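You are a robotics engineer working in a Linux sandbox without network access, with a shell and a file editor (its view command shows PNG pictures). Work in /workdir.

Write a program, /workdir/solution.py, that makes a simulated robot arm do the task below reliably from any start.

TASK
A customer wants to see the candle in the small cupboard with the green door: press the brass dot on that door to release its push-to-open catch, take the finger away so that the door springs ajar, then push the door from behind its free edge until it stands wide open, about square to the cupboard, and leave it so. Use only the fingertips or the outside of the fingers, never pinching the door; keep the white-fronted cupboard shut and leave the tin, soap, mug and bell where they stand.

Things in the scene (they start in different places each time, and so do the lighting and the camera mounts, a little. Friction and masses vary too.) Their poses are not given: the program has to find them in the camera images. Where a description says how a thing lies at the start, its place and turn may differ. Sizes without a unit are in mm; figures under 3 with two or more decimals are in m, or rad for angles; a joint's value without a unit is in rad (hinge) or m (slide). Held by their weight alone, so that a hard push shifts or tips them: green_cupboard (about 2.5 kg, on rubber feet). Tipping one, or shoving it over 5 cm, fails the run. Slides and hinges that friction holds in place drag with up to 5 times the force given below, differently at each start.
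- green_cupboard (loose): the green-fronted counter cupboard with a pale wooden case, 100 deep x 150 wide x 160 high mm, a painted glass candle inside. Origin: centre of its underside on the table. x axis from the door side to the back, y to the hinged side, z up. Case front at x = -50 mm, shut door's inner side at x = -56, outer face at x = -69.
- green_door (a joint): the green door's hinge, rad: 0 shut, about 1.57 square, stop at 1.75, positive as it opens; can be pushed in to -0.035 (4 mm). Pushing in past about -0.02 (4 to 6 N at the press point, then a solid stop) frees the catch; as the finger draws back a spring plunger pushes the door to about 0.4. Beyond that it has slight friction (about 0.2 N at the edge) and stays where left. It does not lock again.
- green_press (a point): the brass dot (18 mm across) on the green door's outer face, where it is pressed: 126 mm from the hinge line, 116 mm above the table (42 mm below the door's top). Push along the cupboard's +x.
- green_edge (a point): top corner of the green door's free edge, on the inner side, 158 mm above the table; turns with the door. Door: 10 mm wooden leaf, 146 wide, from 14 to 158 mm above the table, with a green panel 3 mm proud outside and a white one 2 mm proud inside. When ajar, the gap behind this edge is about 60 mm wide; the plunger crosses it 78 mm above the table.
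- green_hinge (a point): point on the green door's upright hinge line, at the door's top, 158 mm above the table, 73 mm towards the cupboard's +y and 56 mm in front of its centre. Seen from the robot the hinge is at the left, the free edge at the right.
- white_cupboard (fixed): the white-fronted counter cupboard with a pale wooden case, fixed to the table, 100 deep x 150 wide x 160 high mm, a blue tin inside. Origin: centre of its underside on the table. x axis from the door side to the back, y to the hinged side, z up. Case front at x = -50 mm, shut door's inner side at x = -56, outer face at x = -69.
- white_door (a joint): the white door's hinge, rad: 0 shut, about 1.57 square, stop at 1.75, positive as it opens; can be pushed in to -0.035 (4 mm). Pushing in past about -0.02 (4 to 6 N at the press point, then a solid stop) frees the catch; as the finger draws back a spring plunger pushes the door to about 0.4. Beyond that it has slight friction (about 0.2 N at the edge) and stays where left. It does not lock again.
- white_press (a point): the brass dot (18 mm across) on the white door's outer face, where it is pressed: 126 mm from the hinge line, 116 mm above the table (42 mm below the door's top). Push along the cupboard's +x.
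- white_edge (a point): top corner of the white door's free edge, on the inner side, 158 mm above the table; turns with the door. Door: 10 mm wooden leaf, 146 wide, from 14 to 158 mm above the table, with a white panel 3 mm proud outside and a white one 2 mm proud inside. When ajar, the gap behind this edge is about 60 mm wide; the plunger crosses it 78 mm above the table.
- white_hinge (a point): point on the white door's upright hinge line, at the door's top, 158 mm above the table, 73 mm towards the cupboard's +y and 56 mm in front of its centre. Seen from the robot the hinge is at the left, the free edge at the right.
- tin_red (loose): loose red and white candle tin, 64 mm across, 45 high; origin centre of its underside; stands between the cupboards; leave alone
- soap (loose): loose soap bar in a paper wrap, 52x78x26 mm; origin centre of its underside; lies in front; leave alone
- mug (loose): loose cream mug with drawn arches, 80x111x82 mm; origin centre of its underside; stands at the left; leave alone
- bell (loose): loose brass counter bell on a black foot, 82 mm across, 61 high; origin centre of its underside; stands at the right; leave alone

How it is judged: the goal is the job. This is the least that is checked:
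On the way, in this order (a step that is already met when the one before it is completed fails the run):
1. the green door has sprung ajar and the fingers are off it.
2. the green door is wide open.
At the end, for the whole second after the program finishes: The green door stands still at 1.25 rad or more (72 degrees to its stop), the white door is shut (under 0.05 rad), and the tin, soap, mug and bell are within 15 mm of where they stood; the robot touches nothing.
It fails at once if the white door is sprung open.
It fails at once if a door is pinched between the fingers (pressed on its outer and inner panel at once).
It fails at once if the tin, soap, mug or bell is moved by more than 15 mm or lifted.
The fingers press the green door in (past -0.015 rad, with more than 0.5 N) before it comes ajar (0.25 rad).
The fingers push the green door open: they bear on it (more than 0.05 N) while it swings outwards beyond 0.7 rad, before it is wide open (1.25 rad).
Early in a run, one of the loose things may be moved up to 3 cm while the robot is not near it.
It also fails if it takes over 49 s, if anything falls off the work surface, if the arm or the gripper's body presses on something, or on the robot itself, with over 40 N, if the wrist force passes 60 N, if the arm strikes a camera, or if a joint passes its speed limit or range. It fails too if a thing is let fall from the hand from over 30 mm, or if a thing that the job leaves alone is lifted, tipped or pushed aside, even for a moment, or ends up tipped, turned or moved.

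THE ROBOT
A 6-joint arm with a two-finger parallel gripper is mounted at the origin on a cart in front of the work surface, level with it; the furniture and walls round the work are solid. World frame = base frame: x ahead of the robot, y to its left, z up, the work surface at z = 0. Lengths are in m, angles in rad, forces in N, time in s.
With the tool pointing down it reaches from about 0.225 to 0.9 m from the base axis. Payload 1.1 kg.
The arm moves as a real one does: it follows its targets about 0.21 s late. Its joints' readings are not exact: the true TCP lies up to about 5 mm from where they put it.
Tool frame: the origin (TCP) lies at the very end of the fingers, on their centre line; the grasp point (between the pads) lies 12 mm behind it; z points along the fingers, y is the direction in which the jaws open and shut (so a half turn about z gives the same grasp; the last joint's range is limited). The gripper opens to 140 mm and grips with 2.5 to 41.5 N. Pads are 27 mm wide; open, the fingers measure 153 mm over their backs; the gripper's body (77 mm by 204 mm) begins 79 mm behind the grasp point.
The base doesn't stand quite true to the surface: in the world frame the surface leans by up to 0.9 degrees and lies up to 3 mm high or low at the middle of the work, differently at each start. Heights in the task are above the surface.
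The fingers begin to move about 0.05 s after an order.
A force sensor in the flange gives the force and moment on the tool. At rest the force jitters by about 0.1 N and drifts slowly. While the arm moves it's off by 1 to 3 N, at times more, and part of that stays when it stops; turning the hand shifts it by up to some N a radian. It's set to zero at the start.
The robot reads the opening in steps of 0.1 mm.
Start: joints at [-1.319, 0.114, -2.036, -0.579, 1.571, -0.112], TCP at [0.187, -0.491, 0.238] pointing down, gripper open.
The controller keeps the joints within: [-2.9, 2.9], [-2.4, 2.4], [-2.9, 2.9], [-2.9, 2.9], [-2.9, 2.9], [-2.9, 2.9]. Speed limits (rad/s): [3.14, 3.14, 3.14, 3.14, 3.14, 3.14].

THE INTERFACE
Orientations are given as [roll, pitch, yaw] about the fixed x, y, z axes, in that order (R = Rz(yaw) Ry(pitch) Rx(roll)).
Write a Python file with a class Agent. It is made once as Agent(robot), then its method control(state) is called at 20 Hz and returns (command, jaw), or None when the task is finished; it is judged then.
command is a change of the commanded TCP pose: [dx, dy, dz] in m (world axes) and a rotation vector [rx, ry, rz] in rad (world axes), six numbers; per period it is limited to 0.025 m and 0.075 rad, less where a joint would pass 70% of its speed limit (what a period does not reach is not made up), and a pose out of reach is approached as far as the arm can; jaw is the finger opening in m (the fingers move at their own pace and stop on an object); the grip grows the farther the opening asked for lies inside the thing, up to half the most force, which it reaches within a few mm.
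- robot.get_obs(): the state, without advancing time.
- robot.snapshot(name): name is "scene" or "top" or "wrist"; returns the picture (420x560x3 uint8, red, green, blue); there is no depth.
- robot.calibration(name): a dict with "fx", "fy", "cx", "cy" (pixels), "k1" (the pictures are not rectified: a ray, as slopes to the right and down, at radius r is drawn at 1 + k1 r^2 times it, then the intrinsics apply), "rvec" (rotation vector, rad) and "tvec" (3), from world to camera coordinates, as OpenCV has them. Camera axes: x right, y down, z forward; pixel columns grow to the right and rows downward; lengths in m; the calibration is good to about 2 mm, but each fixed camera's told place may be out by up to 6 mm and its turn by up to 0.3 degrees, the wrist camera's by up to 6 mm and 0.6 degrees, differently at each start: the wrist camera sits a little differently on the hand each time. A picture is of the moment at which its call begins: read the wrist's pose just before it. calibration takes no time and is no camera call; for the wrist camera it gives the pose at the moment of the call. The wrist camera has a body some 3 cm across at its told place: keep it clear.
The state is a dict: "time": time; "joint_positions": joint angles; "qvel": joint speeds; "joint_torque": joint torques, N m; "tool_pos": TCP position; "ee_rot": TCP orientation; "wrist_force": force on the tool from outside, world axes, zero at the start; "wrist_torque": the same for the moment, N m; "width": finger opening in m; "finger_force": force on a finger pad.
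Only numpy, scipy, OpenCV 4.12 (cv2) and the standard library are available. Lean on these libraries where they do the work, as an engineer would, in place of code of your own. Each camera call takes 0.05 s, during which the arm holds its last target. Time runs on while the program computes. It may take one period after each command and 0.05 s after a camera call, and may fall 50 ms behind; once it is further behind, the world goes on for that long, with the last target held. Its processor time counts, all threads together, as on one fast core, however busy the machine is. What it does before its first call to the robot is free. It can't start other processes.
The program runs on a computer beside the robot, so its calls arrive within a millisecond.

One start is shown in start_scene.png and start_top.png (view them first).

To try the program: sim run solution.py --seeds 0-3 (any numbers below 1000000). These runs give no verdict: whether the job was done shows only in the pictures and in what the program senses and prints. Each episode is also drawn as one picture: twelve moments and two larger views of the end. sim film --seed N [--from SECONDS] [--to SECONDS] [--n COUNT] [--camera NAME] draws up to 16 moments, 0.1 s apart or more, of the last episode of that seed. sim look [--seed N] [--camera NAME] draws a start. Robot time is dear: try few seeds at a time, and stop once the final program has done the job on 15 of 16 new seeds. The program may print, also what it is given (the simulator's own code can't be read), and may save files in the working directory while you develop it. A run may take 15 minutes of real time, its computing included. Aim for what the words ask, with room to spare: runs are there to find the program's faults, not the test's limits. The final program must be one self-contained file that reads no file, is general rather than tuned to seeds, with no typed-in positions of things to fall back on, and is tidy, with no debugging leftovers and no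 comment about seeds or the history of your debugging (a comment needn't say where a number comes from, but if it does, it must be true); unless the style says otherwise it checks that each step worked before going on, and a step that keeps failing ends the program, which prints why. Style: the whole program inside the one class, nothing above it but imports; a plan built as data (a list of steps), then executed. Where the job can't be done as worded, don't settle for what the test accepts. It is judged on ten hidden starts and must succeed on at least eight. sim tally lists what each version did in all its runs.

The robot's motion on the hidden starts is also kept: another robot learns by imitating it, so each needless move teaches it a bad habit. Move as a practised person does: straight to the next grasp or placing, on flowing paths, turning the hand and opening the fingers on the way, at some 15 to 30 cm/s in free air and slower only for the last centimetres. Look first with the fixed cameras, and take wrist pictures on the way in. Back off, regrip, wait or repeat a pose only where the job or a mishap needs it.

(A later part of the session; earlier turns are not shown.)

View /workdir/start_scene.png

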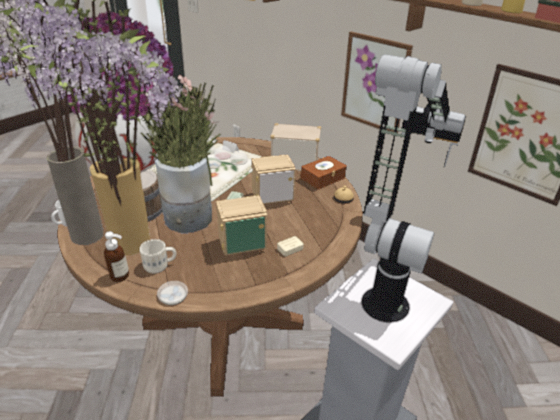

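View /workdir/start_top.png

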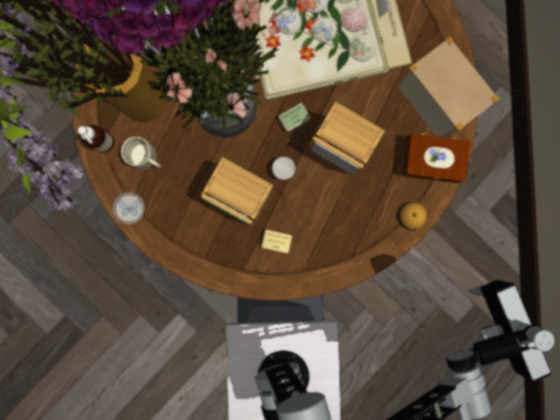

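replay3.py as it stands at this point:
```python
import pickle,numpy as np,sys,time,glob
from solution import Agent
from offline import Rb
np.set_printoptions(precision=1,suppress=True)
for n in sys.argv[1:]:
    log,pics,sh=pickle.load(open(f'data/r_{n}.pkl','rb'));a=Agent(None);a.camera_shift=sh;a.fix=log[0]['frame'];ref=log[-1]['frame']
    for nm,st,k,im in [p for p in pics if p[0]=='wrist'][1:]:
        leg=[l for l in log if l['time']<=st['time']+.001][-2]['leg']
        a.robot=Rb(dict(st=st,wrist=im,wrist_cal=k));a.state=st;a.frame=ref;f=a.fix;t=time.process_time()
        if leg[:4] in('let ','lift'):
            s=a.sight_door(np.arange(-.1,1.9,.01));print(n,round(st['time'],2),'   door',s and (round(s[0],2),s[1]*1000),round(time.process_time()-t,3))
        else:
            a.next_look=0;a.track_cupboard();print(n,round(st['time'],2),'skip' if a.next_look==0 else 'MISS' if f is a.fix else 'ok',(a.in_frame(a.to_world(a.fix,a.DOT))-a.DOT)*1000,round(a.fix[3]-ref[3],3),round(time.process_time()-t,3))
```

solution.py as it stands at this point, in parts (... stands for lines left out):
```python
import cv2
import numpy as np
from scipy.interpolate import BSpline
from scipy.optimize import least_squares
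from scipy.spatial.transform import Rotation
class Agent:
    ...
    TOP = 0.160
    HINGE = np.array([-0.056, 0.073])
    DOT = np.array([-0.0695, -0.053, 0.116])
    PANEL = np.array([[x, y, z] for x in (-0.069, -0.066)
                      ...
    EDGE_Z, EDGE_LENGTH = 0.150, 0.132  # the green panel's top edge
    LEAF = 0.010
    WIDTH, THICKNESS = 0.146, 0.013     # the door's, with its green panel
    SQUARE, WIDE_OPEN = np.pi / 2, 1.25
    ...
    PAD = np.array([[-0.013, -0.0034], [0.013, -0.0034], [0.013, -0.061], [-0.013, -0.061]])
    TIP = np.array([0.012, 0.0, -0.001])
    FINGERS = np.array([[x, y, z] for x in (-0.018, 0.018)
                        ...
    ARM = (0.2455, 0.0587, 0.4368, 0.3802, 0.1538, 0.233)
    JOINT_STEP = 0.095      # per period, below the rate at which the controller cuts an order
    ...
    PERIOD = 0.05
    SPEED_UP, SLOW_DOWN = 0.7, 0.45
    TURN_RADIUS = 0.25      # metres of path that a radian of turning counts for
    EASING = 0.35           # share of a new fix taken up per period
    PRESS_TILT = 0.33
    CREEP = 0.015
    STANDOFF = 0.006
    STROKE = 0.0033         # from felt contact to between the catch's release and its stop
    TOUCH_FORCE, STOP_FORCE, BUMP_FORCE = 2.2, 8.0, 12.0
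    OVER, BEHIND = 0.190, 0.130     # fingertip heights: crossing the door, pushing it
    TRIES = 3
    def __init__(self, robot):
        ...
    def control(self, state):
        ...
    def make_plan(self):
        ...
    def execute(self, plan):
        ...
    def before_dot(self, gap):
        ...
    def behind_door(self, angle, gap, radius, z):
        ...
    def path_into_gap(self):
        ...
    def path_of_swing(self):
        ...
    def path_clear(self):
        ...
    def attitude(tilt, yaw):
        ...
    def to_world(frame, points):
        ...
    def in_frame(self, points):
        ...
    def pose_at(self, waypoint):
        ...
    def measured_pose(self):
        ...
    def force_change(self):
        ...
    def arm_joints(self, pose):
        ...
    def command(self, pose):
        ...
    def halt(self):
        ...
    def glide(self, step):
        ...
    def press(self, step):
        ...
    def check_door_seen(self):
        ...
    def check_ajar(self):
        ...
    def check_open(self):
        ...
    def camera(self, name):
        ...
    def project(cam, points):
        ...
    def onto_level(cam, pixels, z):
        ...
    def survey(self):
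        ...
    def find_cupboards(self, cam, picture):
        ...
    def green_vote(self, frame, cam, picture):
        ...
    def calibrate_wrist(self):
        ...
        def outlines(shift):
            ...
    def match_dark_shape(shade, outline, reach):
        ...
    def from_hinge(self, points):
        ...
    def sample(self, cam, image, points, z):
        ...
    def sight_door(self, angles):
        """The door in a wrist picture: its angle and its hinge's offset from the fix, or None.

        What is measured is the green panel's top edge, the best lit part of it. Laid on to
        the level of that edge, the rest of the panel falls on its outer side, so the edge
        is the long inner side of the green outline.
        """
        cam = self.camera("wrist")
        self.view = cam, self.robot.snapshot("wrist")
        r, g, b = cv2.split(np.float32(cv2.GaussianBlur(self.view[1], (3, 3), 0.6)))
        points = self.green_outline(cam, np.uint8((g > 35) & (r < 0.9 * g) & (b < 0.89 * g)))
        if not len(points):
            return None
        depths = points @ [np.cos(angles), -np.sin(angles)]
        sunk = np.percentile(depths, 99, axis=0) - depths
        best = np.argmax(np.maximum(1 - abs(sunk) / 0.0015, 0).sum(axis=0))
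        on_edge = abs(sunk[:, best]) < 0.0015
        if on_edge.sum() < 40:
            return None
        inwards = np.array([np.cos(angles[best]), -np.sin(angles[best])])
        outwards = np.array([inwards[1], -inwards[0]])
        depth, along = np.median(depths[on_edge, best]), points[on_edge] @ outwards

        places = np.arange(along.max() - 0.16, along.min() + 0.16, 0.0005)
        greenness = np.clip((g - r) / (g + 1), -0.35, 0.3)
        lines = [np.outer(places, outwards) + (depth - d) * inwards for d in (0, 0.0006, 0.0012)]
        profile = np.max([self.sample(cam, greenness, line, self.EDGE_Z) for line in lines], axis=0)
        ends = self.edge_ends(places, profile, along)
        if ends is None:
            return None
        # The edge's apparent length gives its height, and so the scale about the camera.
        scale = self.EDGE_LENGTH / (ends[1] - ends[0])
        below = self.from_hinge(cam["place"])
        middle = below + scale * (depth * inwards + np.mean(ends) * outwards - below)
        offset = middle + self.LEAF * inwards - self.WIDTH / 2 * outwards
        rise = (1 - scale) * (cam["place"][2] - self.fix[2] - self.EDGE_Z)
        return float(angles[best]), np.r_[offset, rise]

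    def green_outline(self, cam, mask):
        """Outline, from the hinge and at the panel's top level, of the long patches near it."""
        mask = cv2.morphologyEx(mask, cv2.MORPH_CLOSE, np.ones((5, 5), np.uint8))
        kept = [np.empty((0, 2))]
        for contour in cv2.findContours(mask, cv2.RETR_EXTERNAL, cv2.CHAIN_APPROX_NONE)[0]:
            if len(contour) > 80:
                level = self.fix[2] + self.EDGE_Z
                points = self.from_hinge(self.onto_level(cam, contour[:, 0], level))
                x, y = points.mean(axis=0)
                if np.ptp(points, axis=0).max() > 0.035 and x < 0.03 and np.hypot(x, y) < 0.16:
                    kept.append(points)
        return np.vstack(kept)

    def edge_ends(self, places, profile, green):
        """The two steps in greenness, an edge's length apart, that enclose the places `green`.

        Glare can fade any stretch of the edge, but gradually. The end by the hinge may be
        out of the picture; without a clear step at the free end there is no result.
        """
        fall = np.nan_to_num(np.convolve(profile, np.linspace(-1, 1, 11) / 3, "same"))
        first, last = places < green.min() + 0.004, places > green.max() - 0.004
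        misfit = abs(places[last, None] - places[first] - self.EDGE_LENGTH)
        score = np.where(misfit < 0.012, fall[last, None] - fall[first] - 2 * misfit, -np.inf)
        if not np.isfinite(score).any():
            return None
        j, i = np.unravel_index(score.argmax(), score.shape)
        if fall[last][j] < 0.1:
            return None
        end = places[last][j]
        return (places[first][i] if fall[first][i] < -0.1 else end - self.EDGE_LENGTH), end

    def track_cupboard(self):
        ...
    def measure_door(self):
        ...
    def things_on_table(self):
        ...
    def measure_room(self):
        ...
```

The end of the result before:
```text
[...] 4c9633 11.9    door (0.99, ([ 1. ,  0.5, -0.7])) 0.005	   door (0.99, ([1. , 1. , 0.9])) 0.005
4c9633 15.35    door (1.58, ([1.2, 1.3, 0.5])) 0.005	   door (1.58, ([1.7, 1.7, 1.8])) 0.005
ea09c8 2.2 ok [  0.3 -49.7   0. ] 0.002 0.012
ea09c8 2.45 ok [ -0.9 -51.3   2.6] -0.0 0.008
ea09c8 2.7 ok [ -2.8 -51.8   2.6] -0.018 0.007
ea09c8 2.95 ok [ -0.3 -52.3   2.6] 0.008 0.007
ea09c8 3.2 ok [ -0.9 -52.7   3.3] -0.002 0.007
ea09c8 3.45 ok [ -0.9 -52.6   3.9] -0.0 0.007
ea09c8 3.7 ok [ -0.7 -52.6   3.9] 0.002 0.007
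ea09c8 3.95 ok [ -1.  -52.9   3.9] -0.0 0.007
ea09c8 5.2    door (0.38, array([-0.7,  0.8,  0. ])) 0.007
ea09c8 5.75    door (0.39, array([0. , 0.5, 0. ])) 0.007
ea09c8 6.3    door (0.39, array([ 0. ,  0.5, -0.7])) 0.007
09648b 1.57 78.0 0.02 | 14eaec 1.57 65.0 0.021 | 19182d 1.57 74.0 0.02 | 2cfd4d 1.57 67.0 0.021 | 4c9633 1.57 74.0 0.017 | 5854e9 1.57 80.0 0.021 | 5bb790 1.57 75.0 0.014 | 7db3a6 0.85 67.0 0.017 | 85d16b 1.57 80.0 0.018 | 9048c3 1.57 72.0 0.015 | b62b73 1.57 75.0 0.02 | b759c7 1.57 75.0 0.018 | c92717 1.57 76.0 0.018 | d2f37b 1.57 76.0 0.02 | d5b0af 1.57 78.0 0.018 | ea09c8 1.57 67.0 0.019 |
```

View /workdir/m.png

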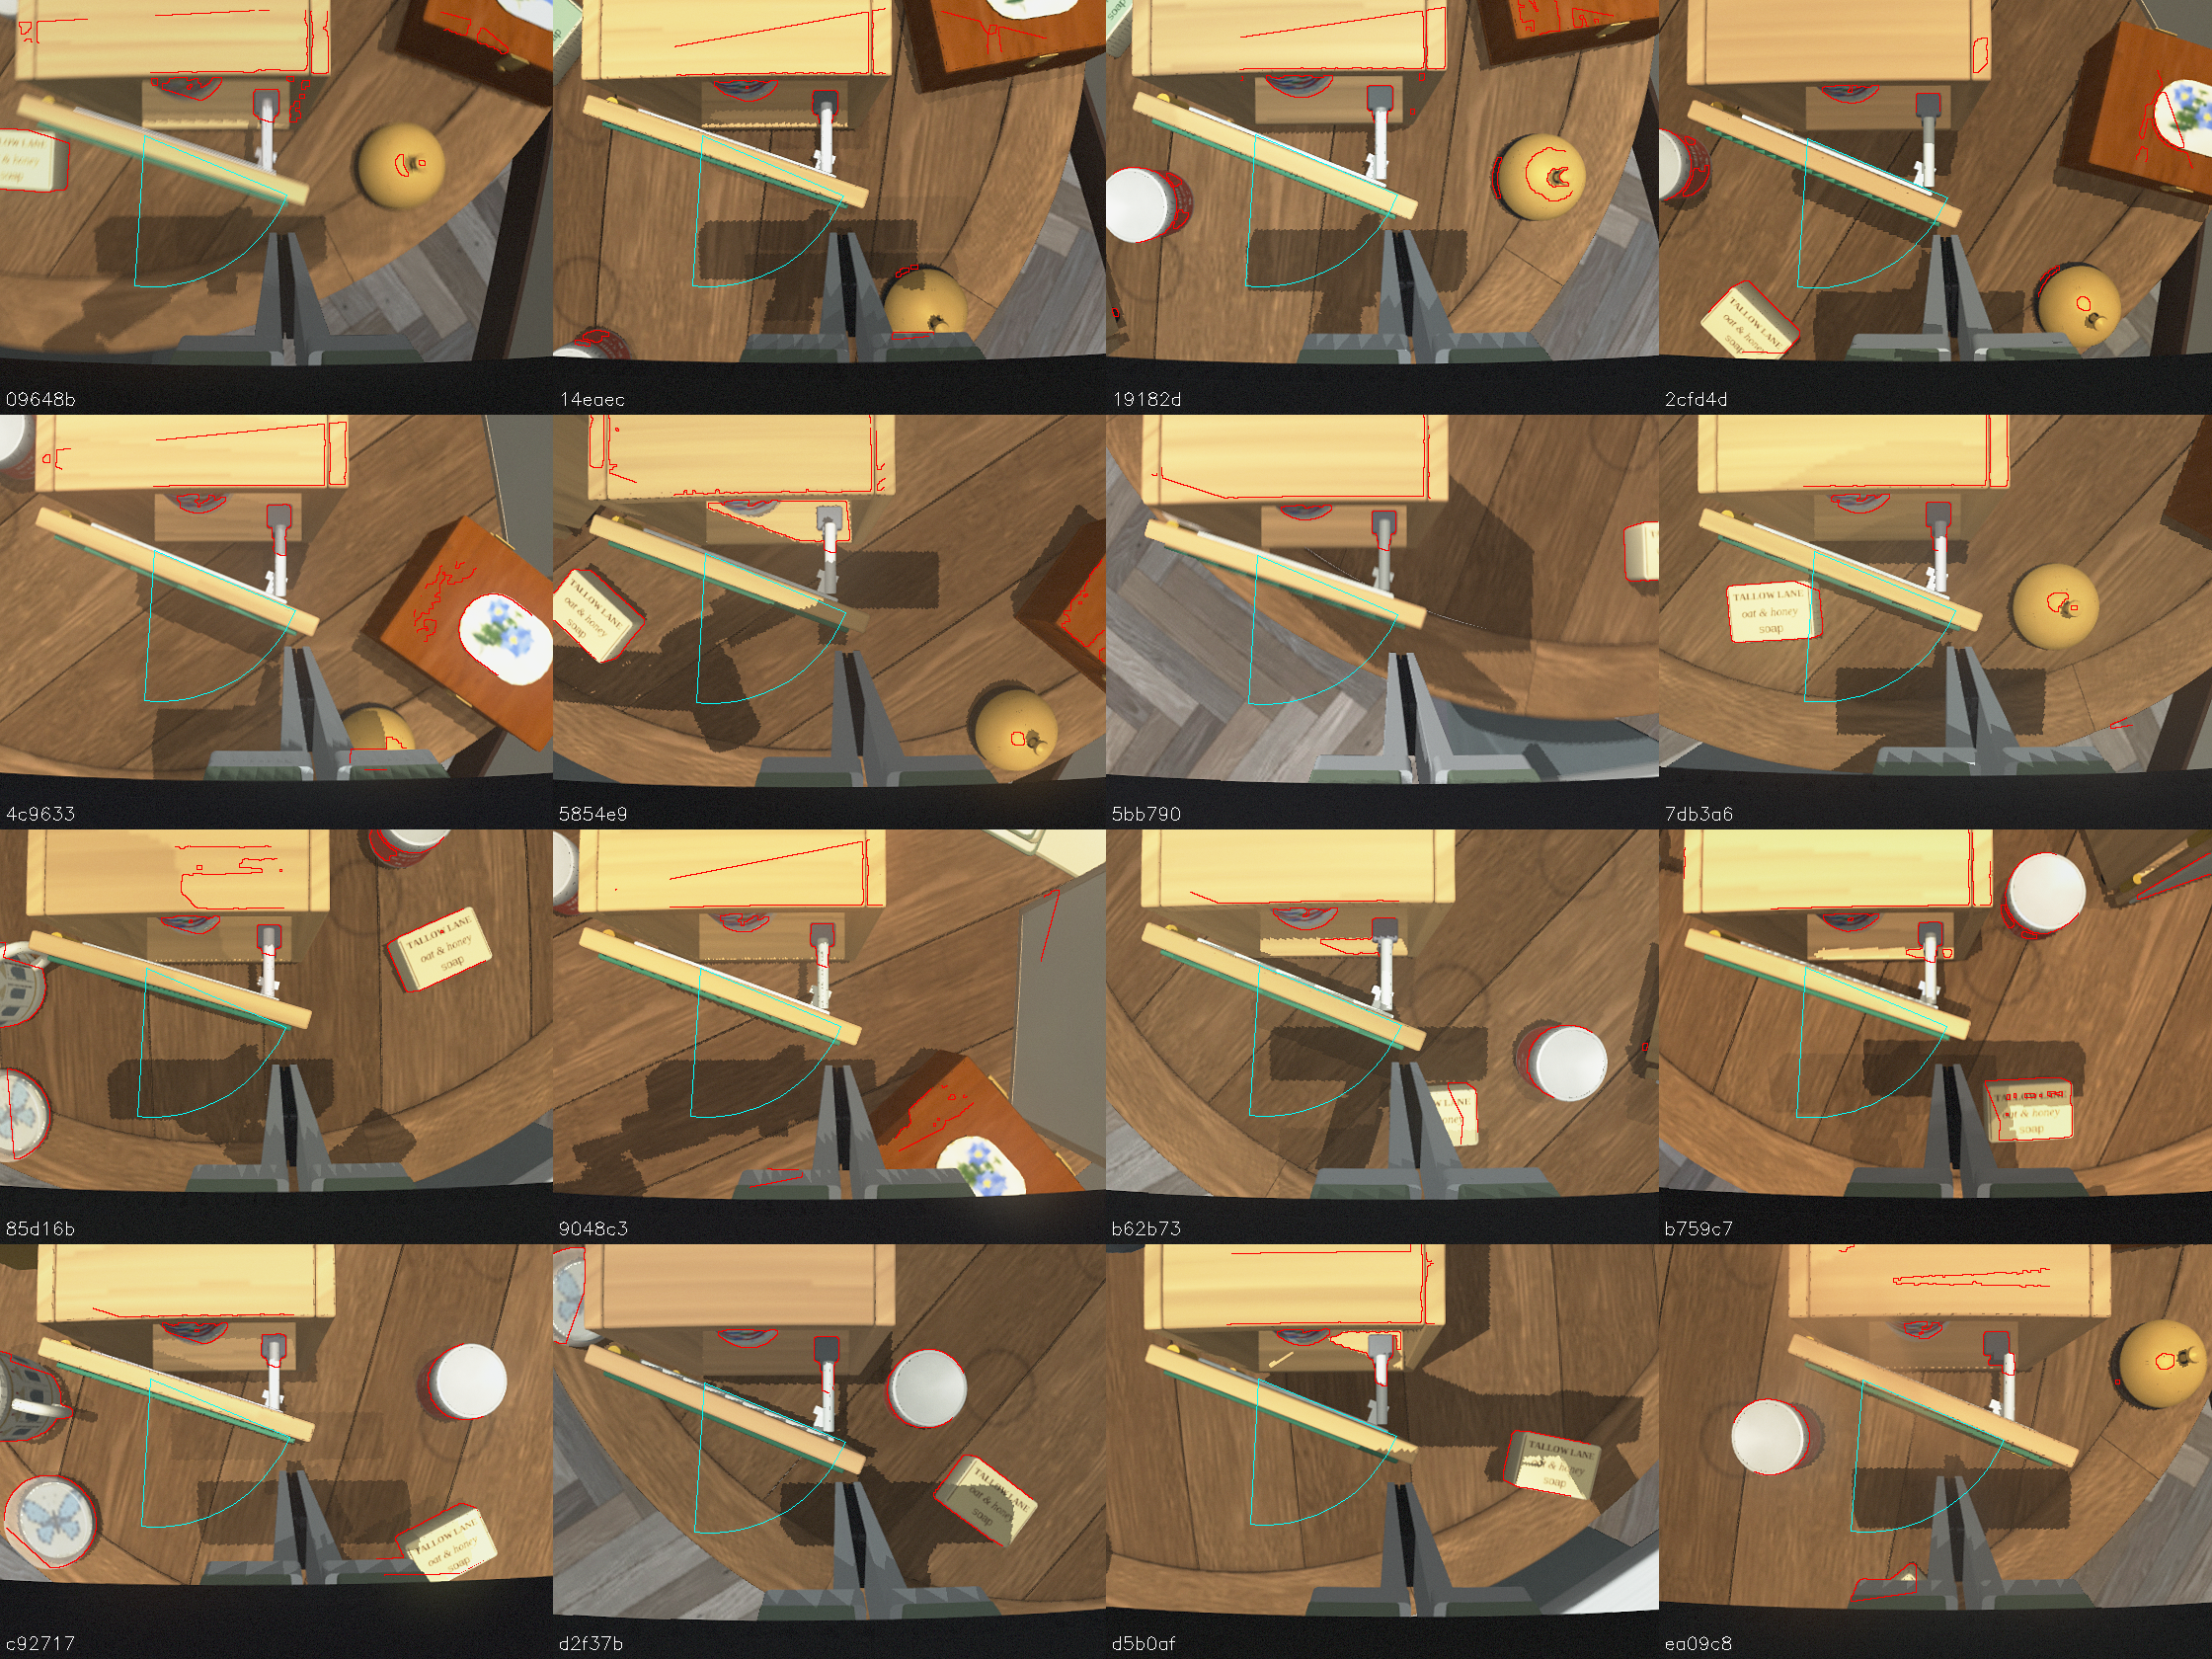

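```bash
cd /workdir; python3 - <<'E'
s=open('solution.py').read()
def rep(a,b):
    global s
    assert s.count(a)==1,a
    s=s.replace(a,b)
i=s.index('        points = self.green_outline(cam');j=s.index('        places = np.arange')
s=s[:i]+'''        line = self.inner_line(cam, np.uint8((g > 35) & (r < 0.9 * g) & (b < 0.89 * g)), angles)
        if line is None:
            return None
        angle, points = line
        inwards = np.array([np.cos(angle), -np.sin(angle)])
        outwards = np.array([inwards[1], -inwards[0]])
        depth, along = np.median(points @ inwards), points @ outwards

'''+s[j:]
rep("return float(angles[best]), np.r_[offset, rise]","return angle, np.r_[offset, rise]")
rep("is the long inner side of the green outline.","is the longest inward-facing side of the green outline.")
i=s.index('    def green_outline');j=s.index('    def edge_ends')
s=s[:i]+'''    def inner_line(self, cam, mask, angles):
        """The door angle whose line holds the most inward-facing outline, and those points."""
        mask = cv2.morphologyEx(mask, cv2.MORPH_CLOSE, np.ones((5, 5), np.uint8))
        outline = [np.empty((0, 4))]
        for contour in cv2.findContours(mask, cv2.RETR_EXTERNAL, cv2.CHAIN_APPROX_NONE)[0]:
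            if len(contour) > 50:
                level = self.fix[2] + self.EDGE_Z
                points = self.from_hinge(self.onto_level(cam, contour[:, 0], level))
                chord = np.roll(points, -4, axis=0) - np.roll(points, 4, axis=0)
                outline.append(np.c_[points, chord][np.linalg.norm(points, axis=1) < 0.19])
        points, chords = np.hsplit(np.vstack(outline), 2)
        headings = np.arctan2(chords[:, 0], chords[:, 1])
        best, most = None, 40.0
        for angle in angles:
            facing = points[abs(headings - angle) < 0.4]
            depths = facing @ [np.cos(angle), -np.sin(angle)]
            counts, bins = np.histogram(depths, 240, (-0.07, 0.05))
            votes = np.convolve(counts, [0.3, 0.8, 1.0, 0.8, 0.3], "same")
            if votes.max() > most:
                most, depth = votes.max(), bins[votes.argmax()] + 0.00025
                best = float(angle), facing[abs(depths - depth) < 0.0015]
        return best

'''+s[j:]
rep("first, last = places < green.min() + 0.004, places > green.max() - 0.004","low, high = np.percentile(green, [15, 85])\n        first, last = places < low, places > high")
rep("np.arange(along.max() - 0.16, along.min() + 0.16, 0.0005)","np.median(along) + np.arange(-0.15, 0.15, 0.0005)")
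rep("that enclose the places `green`","round most of the places `green`")
open('solution.py','w').write(s)
E
python3 replay3.py 5bb790 5854e9 09648b 85d16b 14eaec 9048c3 d2f37b c92717 d5b0af 4c9633 > after.txt; paste before.txt <(cut -d' ' -f3- after.txt) | grep -v skip| sed 's/array//g'; python3 replay3.py ea09c8 19182d 2cfd4d 7db3a6 b62b73 b759c7 | grep -v skip; awk 'length>100{print FNR}' solution.py
```

```text
5bb790 3.15 ok [-4.1 -0.9  8. ] 0.004 0.016	ok [-4.  -2.8  8. ] 0.004 0.019
5bb790 3.4 ok [ 0.7  6.  -9.5] 0.002 0.012	ok [ 0.   4.  -6.4] 0.002 0.012
5bb790 3.65 ok [ 0.8  1.9 -4.7] 0.0 0.011	ok [ 0.   0.7 -0.8] 0.004 0.012
5bb790 3.9 ok [ 0.8  0.  -2. ] -0.002 0.011	ok [ 0.4 -0.3 -0.8] -0.002 0.012
5bb790 4.15 ok [ 0.6 -0.1 -0.7] -0.004 0.01	ok [ 0.8 -0.5 -0.2] 0.0 0.013
5bb790 4.4 ok [ 0.1 -0.1 -0. ] -0.002 0.011	ok [ 0.1 -0.6  1. ] -0.002 0.013
5bb790 4.65 ok [-0.  0.  0.] 0.0 0.011	ok [-0.3 -0.5  1. ] -0.004 0.014
5bb790 6.2    door (0.32, ([-2. ,  0.2, -0.2])) 0.013	   door (0.31, ([-2.5,  0.5,  0. ])) 0.022
5bb790 9.4    door (1.56, ([ 0.2, -0.2, -0.5])) 0.011	   door (1.55, ([0.6, 0.6, 0.9])) 0.019
5854e9 3.2 ok [ 0.3  1.7 -1. ] 0.001 0.01	ok [ 0.3  1.5 -0.4] 0.005 0.02
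5854e9 3.45 ok [ 0.1  1.2 -1.8] -0.001 0.009	ok [-0.4  0.8  0.4] 0.003 0.017
5854e9 3.7 ok [-0.2  0.7 -1.2] 0.001 0.008	ok [-0.8  0.5  0.4] -0.003 0.016
5854e9 3.95 ok [-0.5  0.8 -1.6] -0.005 0.007	ok [-0.6  0.4 -0.2] -0.001 0.017
5854e9 4.2 ok [-0.7  0.2 -0.8] -0.003 0.008	ok [-0.8 -0.   0.3] 0.001 0.019
5854e9 6.15    door (0.35, ([-0.8,  1. ,  0.1])) 0.009	   door (0.35, ([-0.4,  0.9,  0. ])) 0.027
5854e9 9.35    door (1.57, ([ 0.5,  1.8, -1.7])) 0.009	   door (1.57, ([ 1.6,  1.9, -0.9])) 0.023
09648b 2.05 ok [-25.3 -10.6   5.6] -0.002 0.007	ok [-25.2 -11.3   5.6] -0.002 0.013
09648b 2.3 ok [-23.1  -9.1   0.5] 0.0 0.006	ok [-24.4 -10.9   3.8] 0.0 0.014
09648b 2.55 ok [-22.5  -9.8  -0.2] 0.002 0.006	ok [-23.2 -10.8   2.1] 0.002 0.013
09648b 2.8 ok [-20.8  -9.7  -3.1] 0.004 0.006	ok [-22.2 -11.3   0.4] 0.0 0.014
09648b 3.05 ok [-21.3 -11.4  -2. ] -0.002 0.005	ok [-21.7 -11.9  -1. ] -0.006 0.013
09648b 3.3 ok [-20.8 -11.7  -2.4] -0.004 0.006	ok [-21.1 -12.4  -1. ] -0.004 0.013
09648b 3.55 ok [-20.9 -12.5  -1. ] -0.006 0.006	ok [-20.8 -12.8  -1. ] -0.002 0.013
09648b 3.8 ok [-21.6 -12.7   0. ] 0.0 0.006	ok [-21.9 -13.    1.2] -0.004 0.013
09648b 4.05 ok [-0.2 -0.1  0. ] -0.002 0.006	ok [-0.4 -0.4  1.2] -0.002 0.016
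09648b 4.3 ok [0.4 0.2 0. ] 0.0 0.007	ok [ 0.4 -0.2 -0.5] -0.004 0.015
09648b 4.55 ok [ 0.2 -0.1  0.5] -0.002 0.007	ok [ 0.3 -0.3  0.6] 0.002 0.015
09648b 4.8 ok [-0.  0.  0.] 0.0 0.006	ok [-0.  -0.4  0.6] 0.0 0.015
09648b 6.25    door (0.31, ([-2.5,  0.6,  0.8])) 0.007	   door (0.31, ([-2.3,  0.8,  1.2])) 0.022
09648b 9.55    door (1.59, ([-0.9,  0.6, -1.1])) 0.006	   door (1.59, ([-0.6,  0.9,  0. ])) 0.021
85d16b 3.2 ok [-16.9  14.3   1. ] 0.001 0.006	ok [-17.   12.5   1. ] -0.003 0.014
85d16b 3.45 ok [-0.5  0.9  0.6] -0.001 0.006	ok [-0.8  0.2  1.8] -0.001 0.011
85d16b 3.7 ok [0.  0.3 0.4] -0.003 0.006	ok [-0.2  0.1  1.8] 0.001 0.01
85d16b 3.95 ok [0.2 0.2 1. ] 0.003 0.006	ok [-0.5 -0.4  2.5] -0.001 0.01
85d16b 4.2 ok [0.  0.  1.3] 0.001 0.005	ok [ 0.1 -0.3  1.9] 0.005 0.011
85d16b 6.05    door (0.29, ([-0.1,  0.1, -0.2])) 0.006	   door (0.29, ([0. , 0.2, 0.6])) 0.015
85d16b 9.25    door (1.56, ([0.9, 0.9, 1.5])) 0.006	   door (1.56, ([1.4, 1.3, 1.8])) 0.015
14eaec 2.5 ok [ 7.2 11.7  2.9] -0.004 0.006	ok [ 7.2 11.2  2.9] -0.004 0.01
14eaec 2.75 ok [ 8.8 12.9 -0. ] -0.002 0.006	ok [ 8. 12.  2.] -0.002 0.01
14eaec 3.0 ok [-1.1  0.7 -0.2] 0.0 0.006	ok [-1.2  0.2  1.2] 0.004 0.01
14eaec 3.25 ok [-0.4  0.2 -0.8] 0.002 0.006	ok [-1.1 -0.1  1.2] -0.002 0.011
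14eaec 3.5 ok [-0.6  0.  -0.2] -0.004 0.006	ok [-1.  -0.3  1.2] -0.004 0.011
14eaec 3.75 ok [-0.2 -0.1  0.5] 0.002 0.005	ok [-0.6 -0.4  1.8] -0.002 0.011
14eaec 5.7    door (0.33, ([-0.4,  0.3,  0.1])) 0.006	   door (0.33, ([-0.3,  0.4, -0.6])) 0.016
14eaec 8.9    door (1.57, ([ 0.4,  0.9, -0.7])) 0.005	   door (1.57, ([0.8, 0.9, 0. ])) 0.015
9048c3 2.25 ok [-11.8  22.9   0.3] -0.002 0.006	ok [-12.7  22.3   2.5] -0.006 0.012
9048c3 2.5 ok [-0.3 -0.2  0.1] -0.004 0.006	ok [-0.4 -0.1  1.1] 0.0 0.012
9048c3 2.75 ok [-0.2  0.   0.7] -0.002 0.006	ok [-0.3 -0.2  1.1] -0.002 0.011
9048c3 4.9    door (0.35, ([-0.8,  0. ,  1. ])) 0.006	   door (0.35, ([-0.7,  0.1,  1.3])) 0.016
9048c3 8.15    door (1.55, ([0.2, 1.2, 0.4])) 0.005	   door (1.55, ([0.6, 1.1, 1.8])) 0.015
d2f37b 2.7 ok [ 1.3 19.5 -3.2] -0.003 0.007	ok [ 0.  18.2  0.2] -0.003 0.01
d2f37b 2.95 ok [ 0.1 18.   0.5] -0.005 0.006	ok [-0.1 17.6  1.8] -0.001 0.01
d2f37b 3.2 ok [-0.4  0.2 -0.6] -0.003 0.006	ok [-0.8 -0.1  1.1] -0.003 0.01
d2f37b 3.45 ok [-0.5 -0.1  0.5] -0.001 0.006	ok [-0.8  0.   1.1] -0.005 0.01
d2f37b 5.35    door (0.39, ([-0.8,  0.6,  0.5])) 0.006	   door (0.39, ([-0.7,  0. ,  1.2])) 0.016
d2f37b 8.45    door (1.53, ([ 1. ,  1.3, -0.8])) 0.006	   door (1.53, ([0.8, 0.7, 0. ])) 0.015
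c92717 2.95 ok [-0.1  2.4 -3. ] 0.004 0.007	ok [-1.4  0.6  0.3] 0.004 0.01
c92717 3.2 ok [-0.1  0.7 -0.9] 0.006 0.006	ok [-0.4  0.5  0.3] 0.006 0.01
c92717 3.45 ok [ 0.2  0.2 -0.8] 0.004 0.005	ok [ 0.1 -0.   0.3] 0.008 0.011
c92717 3.7 ok [ 0.3  0.3 -1.1] 0.002 0.006	ok [ 0.1 -0.3  0.3] 0.006 0.01
c92717 5.65    door (0.32, ([-0.4,  0.1,  0.4])) 0.006	   door (0.32, ([0.1, 0.7, 0. ])) 0.016
c92717 8.9    door (1.54, ([ 0.6,  0.8, -0.1])) 0.005	   door (1.54, ([1.6, 1.5, 0. ])) 0.017
d5b0af 2.45 ok [-1.7  0.4  1.3] 0.004 0.007	ok [-2.1 -0.8  4.2] 0.004 0.011
d5b0af 2.6 ok [-1.1  0.6  1. ] 0.002 0.006	ok [-1.6 -0.6  4.2] 0.006 0.013
d5b0af 2.9 ok [-0.4 -0.1  1.7] 0.004 0.006	ok [-0.6 -0.5  2.8] 0.004 0.016
d5b0af 4.95    door (0.37, ([-1.6,  0.7,  0.7])) 0.006	   door (0.37, ([-1.4,  0.5,  1.3])) 0.025
d5b0af 8.2    door (1.54, ([0.1, 0.3, 2. ])) 0.005	   door (1.54, ([0.6, 0.7, 1.8])) 0.025
4c9633 2.95 MISS [-9.6  4.2  2.6] -0.036 0.007	ok [1.  1.1 1.7] 0.002 0.017
4c9633 3.2 ok [1.  0.9 0.4] -0.002 0.006	ok [0.7 0.7 0.9] -0.004 0.015
4c9633 3.45 ok [ 1.   0.4 -0.6] -0.004 0.006	ok [0.6 0.3 0.9] -0.002 0.015
4c9633 3.7 ok [ 0.6  0.3 -0.2] -0.002 0.006	ok [0.5 0.1 0.9] 0.0 0.015
4c9633 3.95 ok [0.3 0.  0.2] -0.004 0.005	ok [0.2 0.1 0.9] -0.006 0.018
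4c9633 4.2 ok [ 0.  -0.   0.1] -0.002 0.005	ok [ 0.3 -0.3  0.9] 0.0 0.016
4c9633 4.45 ok [-0.1 -0.2  0.1] -0.004 0.005	ok [-0.  -0.5  0.9] -0.002 0.014
4c9633 5.7    door (-0.0, ([-0.4,  0.8,  0.4])) 0.005	   door (-0.0, ([-0.6,  0.5,  1.3])) 0.031
4c9633 6.25    door (-0.0, ([0.2, 0.8, 0.1])) 0.005	   door (-0.0, ([-0.1,  0.7,  0.7])) 0.025
4c9633 6.5 ok [ 0.6  0.4 -0.4] 0.002 0.005	ok [ 0.1 -0.   0.9] -0.004 0.017
4c9633 6.75 ok [ 0.4  0.1 -0.4] 0.0 0.005	ok [ 0.1 -0.   0.9] -0.002 0.017
4c9633 7.0 ok [ 0.2  0.3 -0.4] -0.002 0.005	ok [-0.  -0.1  0.9] -0.004 0.017
4c9633 7.25 ok [-0.2 -0.   0.1] -0.004 0.005	ok [-0.  -0.2  0.9] -0.006 0.016
4c9633 7.5 ok [-0.  0.  0.] -0.002 0.005	ok [ 0.1 -0.2  0.9] 0.0 0.017
4c9633 8.95    door (0.38, ([-0.9,  1. ,  0.6])) 0.005	   door (0.38, ([-0.9,  1.1,  0.6])) 0.027
4c9633 11.9    door (0.99, ([ 1. ,  0.5, -0.7])) 0.005	   door (0.99, ([1.1, 0.8, 0. ])) 0.023
4c9633 15.35    door (1.58, ([1.2, 1.3, 0.5])) 0.005	   door (1.58, ([1.5, 1.5, 1.8])) 0.024
ea09c8 2.2 ok [  0.1 -49.9   0. ] -0.002 0.024
ea09c8 2.45 ok [ -0.6 -50.9   1.7] -0.0 0.021
ea09c8 2.7 ok [ -1.1 -51.9   3.4] 0.002 0.02
ea09c8 2.95 ok [ -0.6 -52.4   3.4] 0.008 0.019
ea09c8 3.2 ok [ -0.6 -52.8   3.4] 0.006 0.018
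ea09c8 3.45 ok [ -0.8 -52.8   4. ] 0.004 0.019
ea09c8 3.7 ok [ -0.6 -52.8   3.5] 0.002 0.022
ea09c8 3.95 ok [ -1.  -52.9   4. ] -0.0 0.023
ea09c8 5.2    door (0.38, array([-0.6,  0.9,  0. ])) 0.023
ea09c8 5.75    door (0.39, array([-0. ,  0.6, -0.7])) 0.024
ea09c8 6.3    door (0.39, array([-0. ,  0.6, -0.7])) 0.026
19182d 2.4 ok [ 0.5  1.7 -2.3] 0.002 0.02
19182d 2.65 ok [-0.9  0.5  2. ] 0.004 0.017
19182d 2.9 ok [-0.7  0.7  1.1] 0.002 0.019
19182d 3.15 ok [-0.5  0.5  0.4] 0.0 0.019
19182d 3.4 ok [-0.   0.3  0.4] 0.006 0.019
19182d 3.65 ok [0.1 0.4 0.4] 0.004 0.02
19182d 3.9 ok [0.1 0.1 0.4] 0.002 0.022
19182d 4.15 ok [ 0.1 -0.2  0.9] 0.004 0.017
19182d 5.75    door (0.38, array([-0.5,  0.8,  0. ])) 0.025
19182d 8.95    door (1.57, array([ 0.4,  1.3, -1.8])) 0.027
2cfd4d 2.7 ok [-2.2  0.9  1.7] -0.004 0.015
2cfd4d 2.95 ok [-1.6  0.9  1.7] 0.002 0.014
2cfd4d 3.2 ok [-1.4  0.9  0.9] -0.004 0.014
2cfd4d 3.45 ok [-0.7  0.5  0.1] -0.002 0.015
2cfd4d 3.7 ok [-0.4  0.5  0.8] 0.0 0.014
2cfd4d 3.95 ok [0.2 0.3 0.2] 0.006 0.014
2cfd4d 4.2 ok [0.2 0.1 0.8] 0.004 0.013
2cfd4d 5.8    door (0.4, array([-0.4,  0.5,  0. ])) 0.021
2cfd4d 9.0    door (1.57, array([-0.3,  1.3,  0. ])) 0.021
7db3a6 2.35 ok [-0.2  0.   1.2] -0.004 0.013
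7db3a6 2.6 ok [-0.7 -0.1  2.1] -0.002 0.013
7db3a6 2.85 ok [-0.   0.3  0.4] 0.0 0.014
7db3a6 3.1 ok [-0.1  0.1  0.4] -0.002 0.014
7db3a6 3.35 ok [-0.   0.1  0.4] 0.0 0.014
7db3a6 3.6 ok [0.  0.1 0.4] -0.002 0.014
7db3a6 3.85 ok [-0.  0.  1.] 0.0 0.013
7db3a6 4.1 ok [-0.  -0.3  1. ] 0.002 0.014
7db3a6 4.35 ok [ 0.  -0.2  1. ] -0.0 0.014
7db3a6 5.75    door (0.37, array([-0.1,  0.5,  0. ])) 0.023
7db3a6 8.95    door (1.58, array([ 0.1,  0.2, -0.9])) 0.022
b62b73 3.0 ok [-0.5  0.3  1. ] -0.002 0.017
b62b73 3.25 ok [-0.1  0.   1. ] 0.004 0.016
b62b73 3.5 ok [-0.1  0.   1. ] 0.002 0.016
b62b73 3.75 ok [0.3 0.  0.3] 0.004 0.015
b62b73 4.0 ok [-0.4 -0.1  0.9] -0.002 0.016
b62b73 4.25 ok [-0.3 -0.2  0.9] 0.0 0.016
b62b73 4.5 ok [-0.2 -0.2  0.9] -0.002 0.016
b62b73 4.75 ok [-0.  -0.3  0.9] -0.0 0.017
b62b73 6.15    door (0.38, array([-0.6,  0.5,  0. ])) 0.025
b62b73 9.35    door (1.57, array([0.6, 0.2, 0.9])) 0.025
b759c7 3.0 ok [-1.9 -0.6  2.9] 0.002 0.016
b759c7 3.25 ok [-0.5  0.6  0.3] 0.004 0.011
b759c7 3.5 ok [0.  0.  0.3] 0.006 0.018
b759c7 3.75 ok [ 0.5 -0.1 -0.4] 0.004 0.015
b759c7 4.0 ok [ 0.4 -0.1  0.2] 0.002 0.016
b759c7 4.25 ok [ 0.8 -0.1  0.2] 0.008 0.018
b759c7 4.5 ok [ 0.3 -0.3  0.8] 0.002 0.014
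b759c7 4.75 ok [-0.2 -0.   0.2] -0.004 0.019
b759c7 6.2    door (0.32, array([-1.6,  0.2,  0.6])) 0.024
b759c7 9.4    door (1.56, array([-0.9, -0. ,  0.9])) 0.023
```

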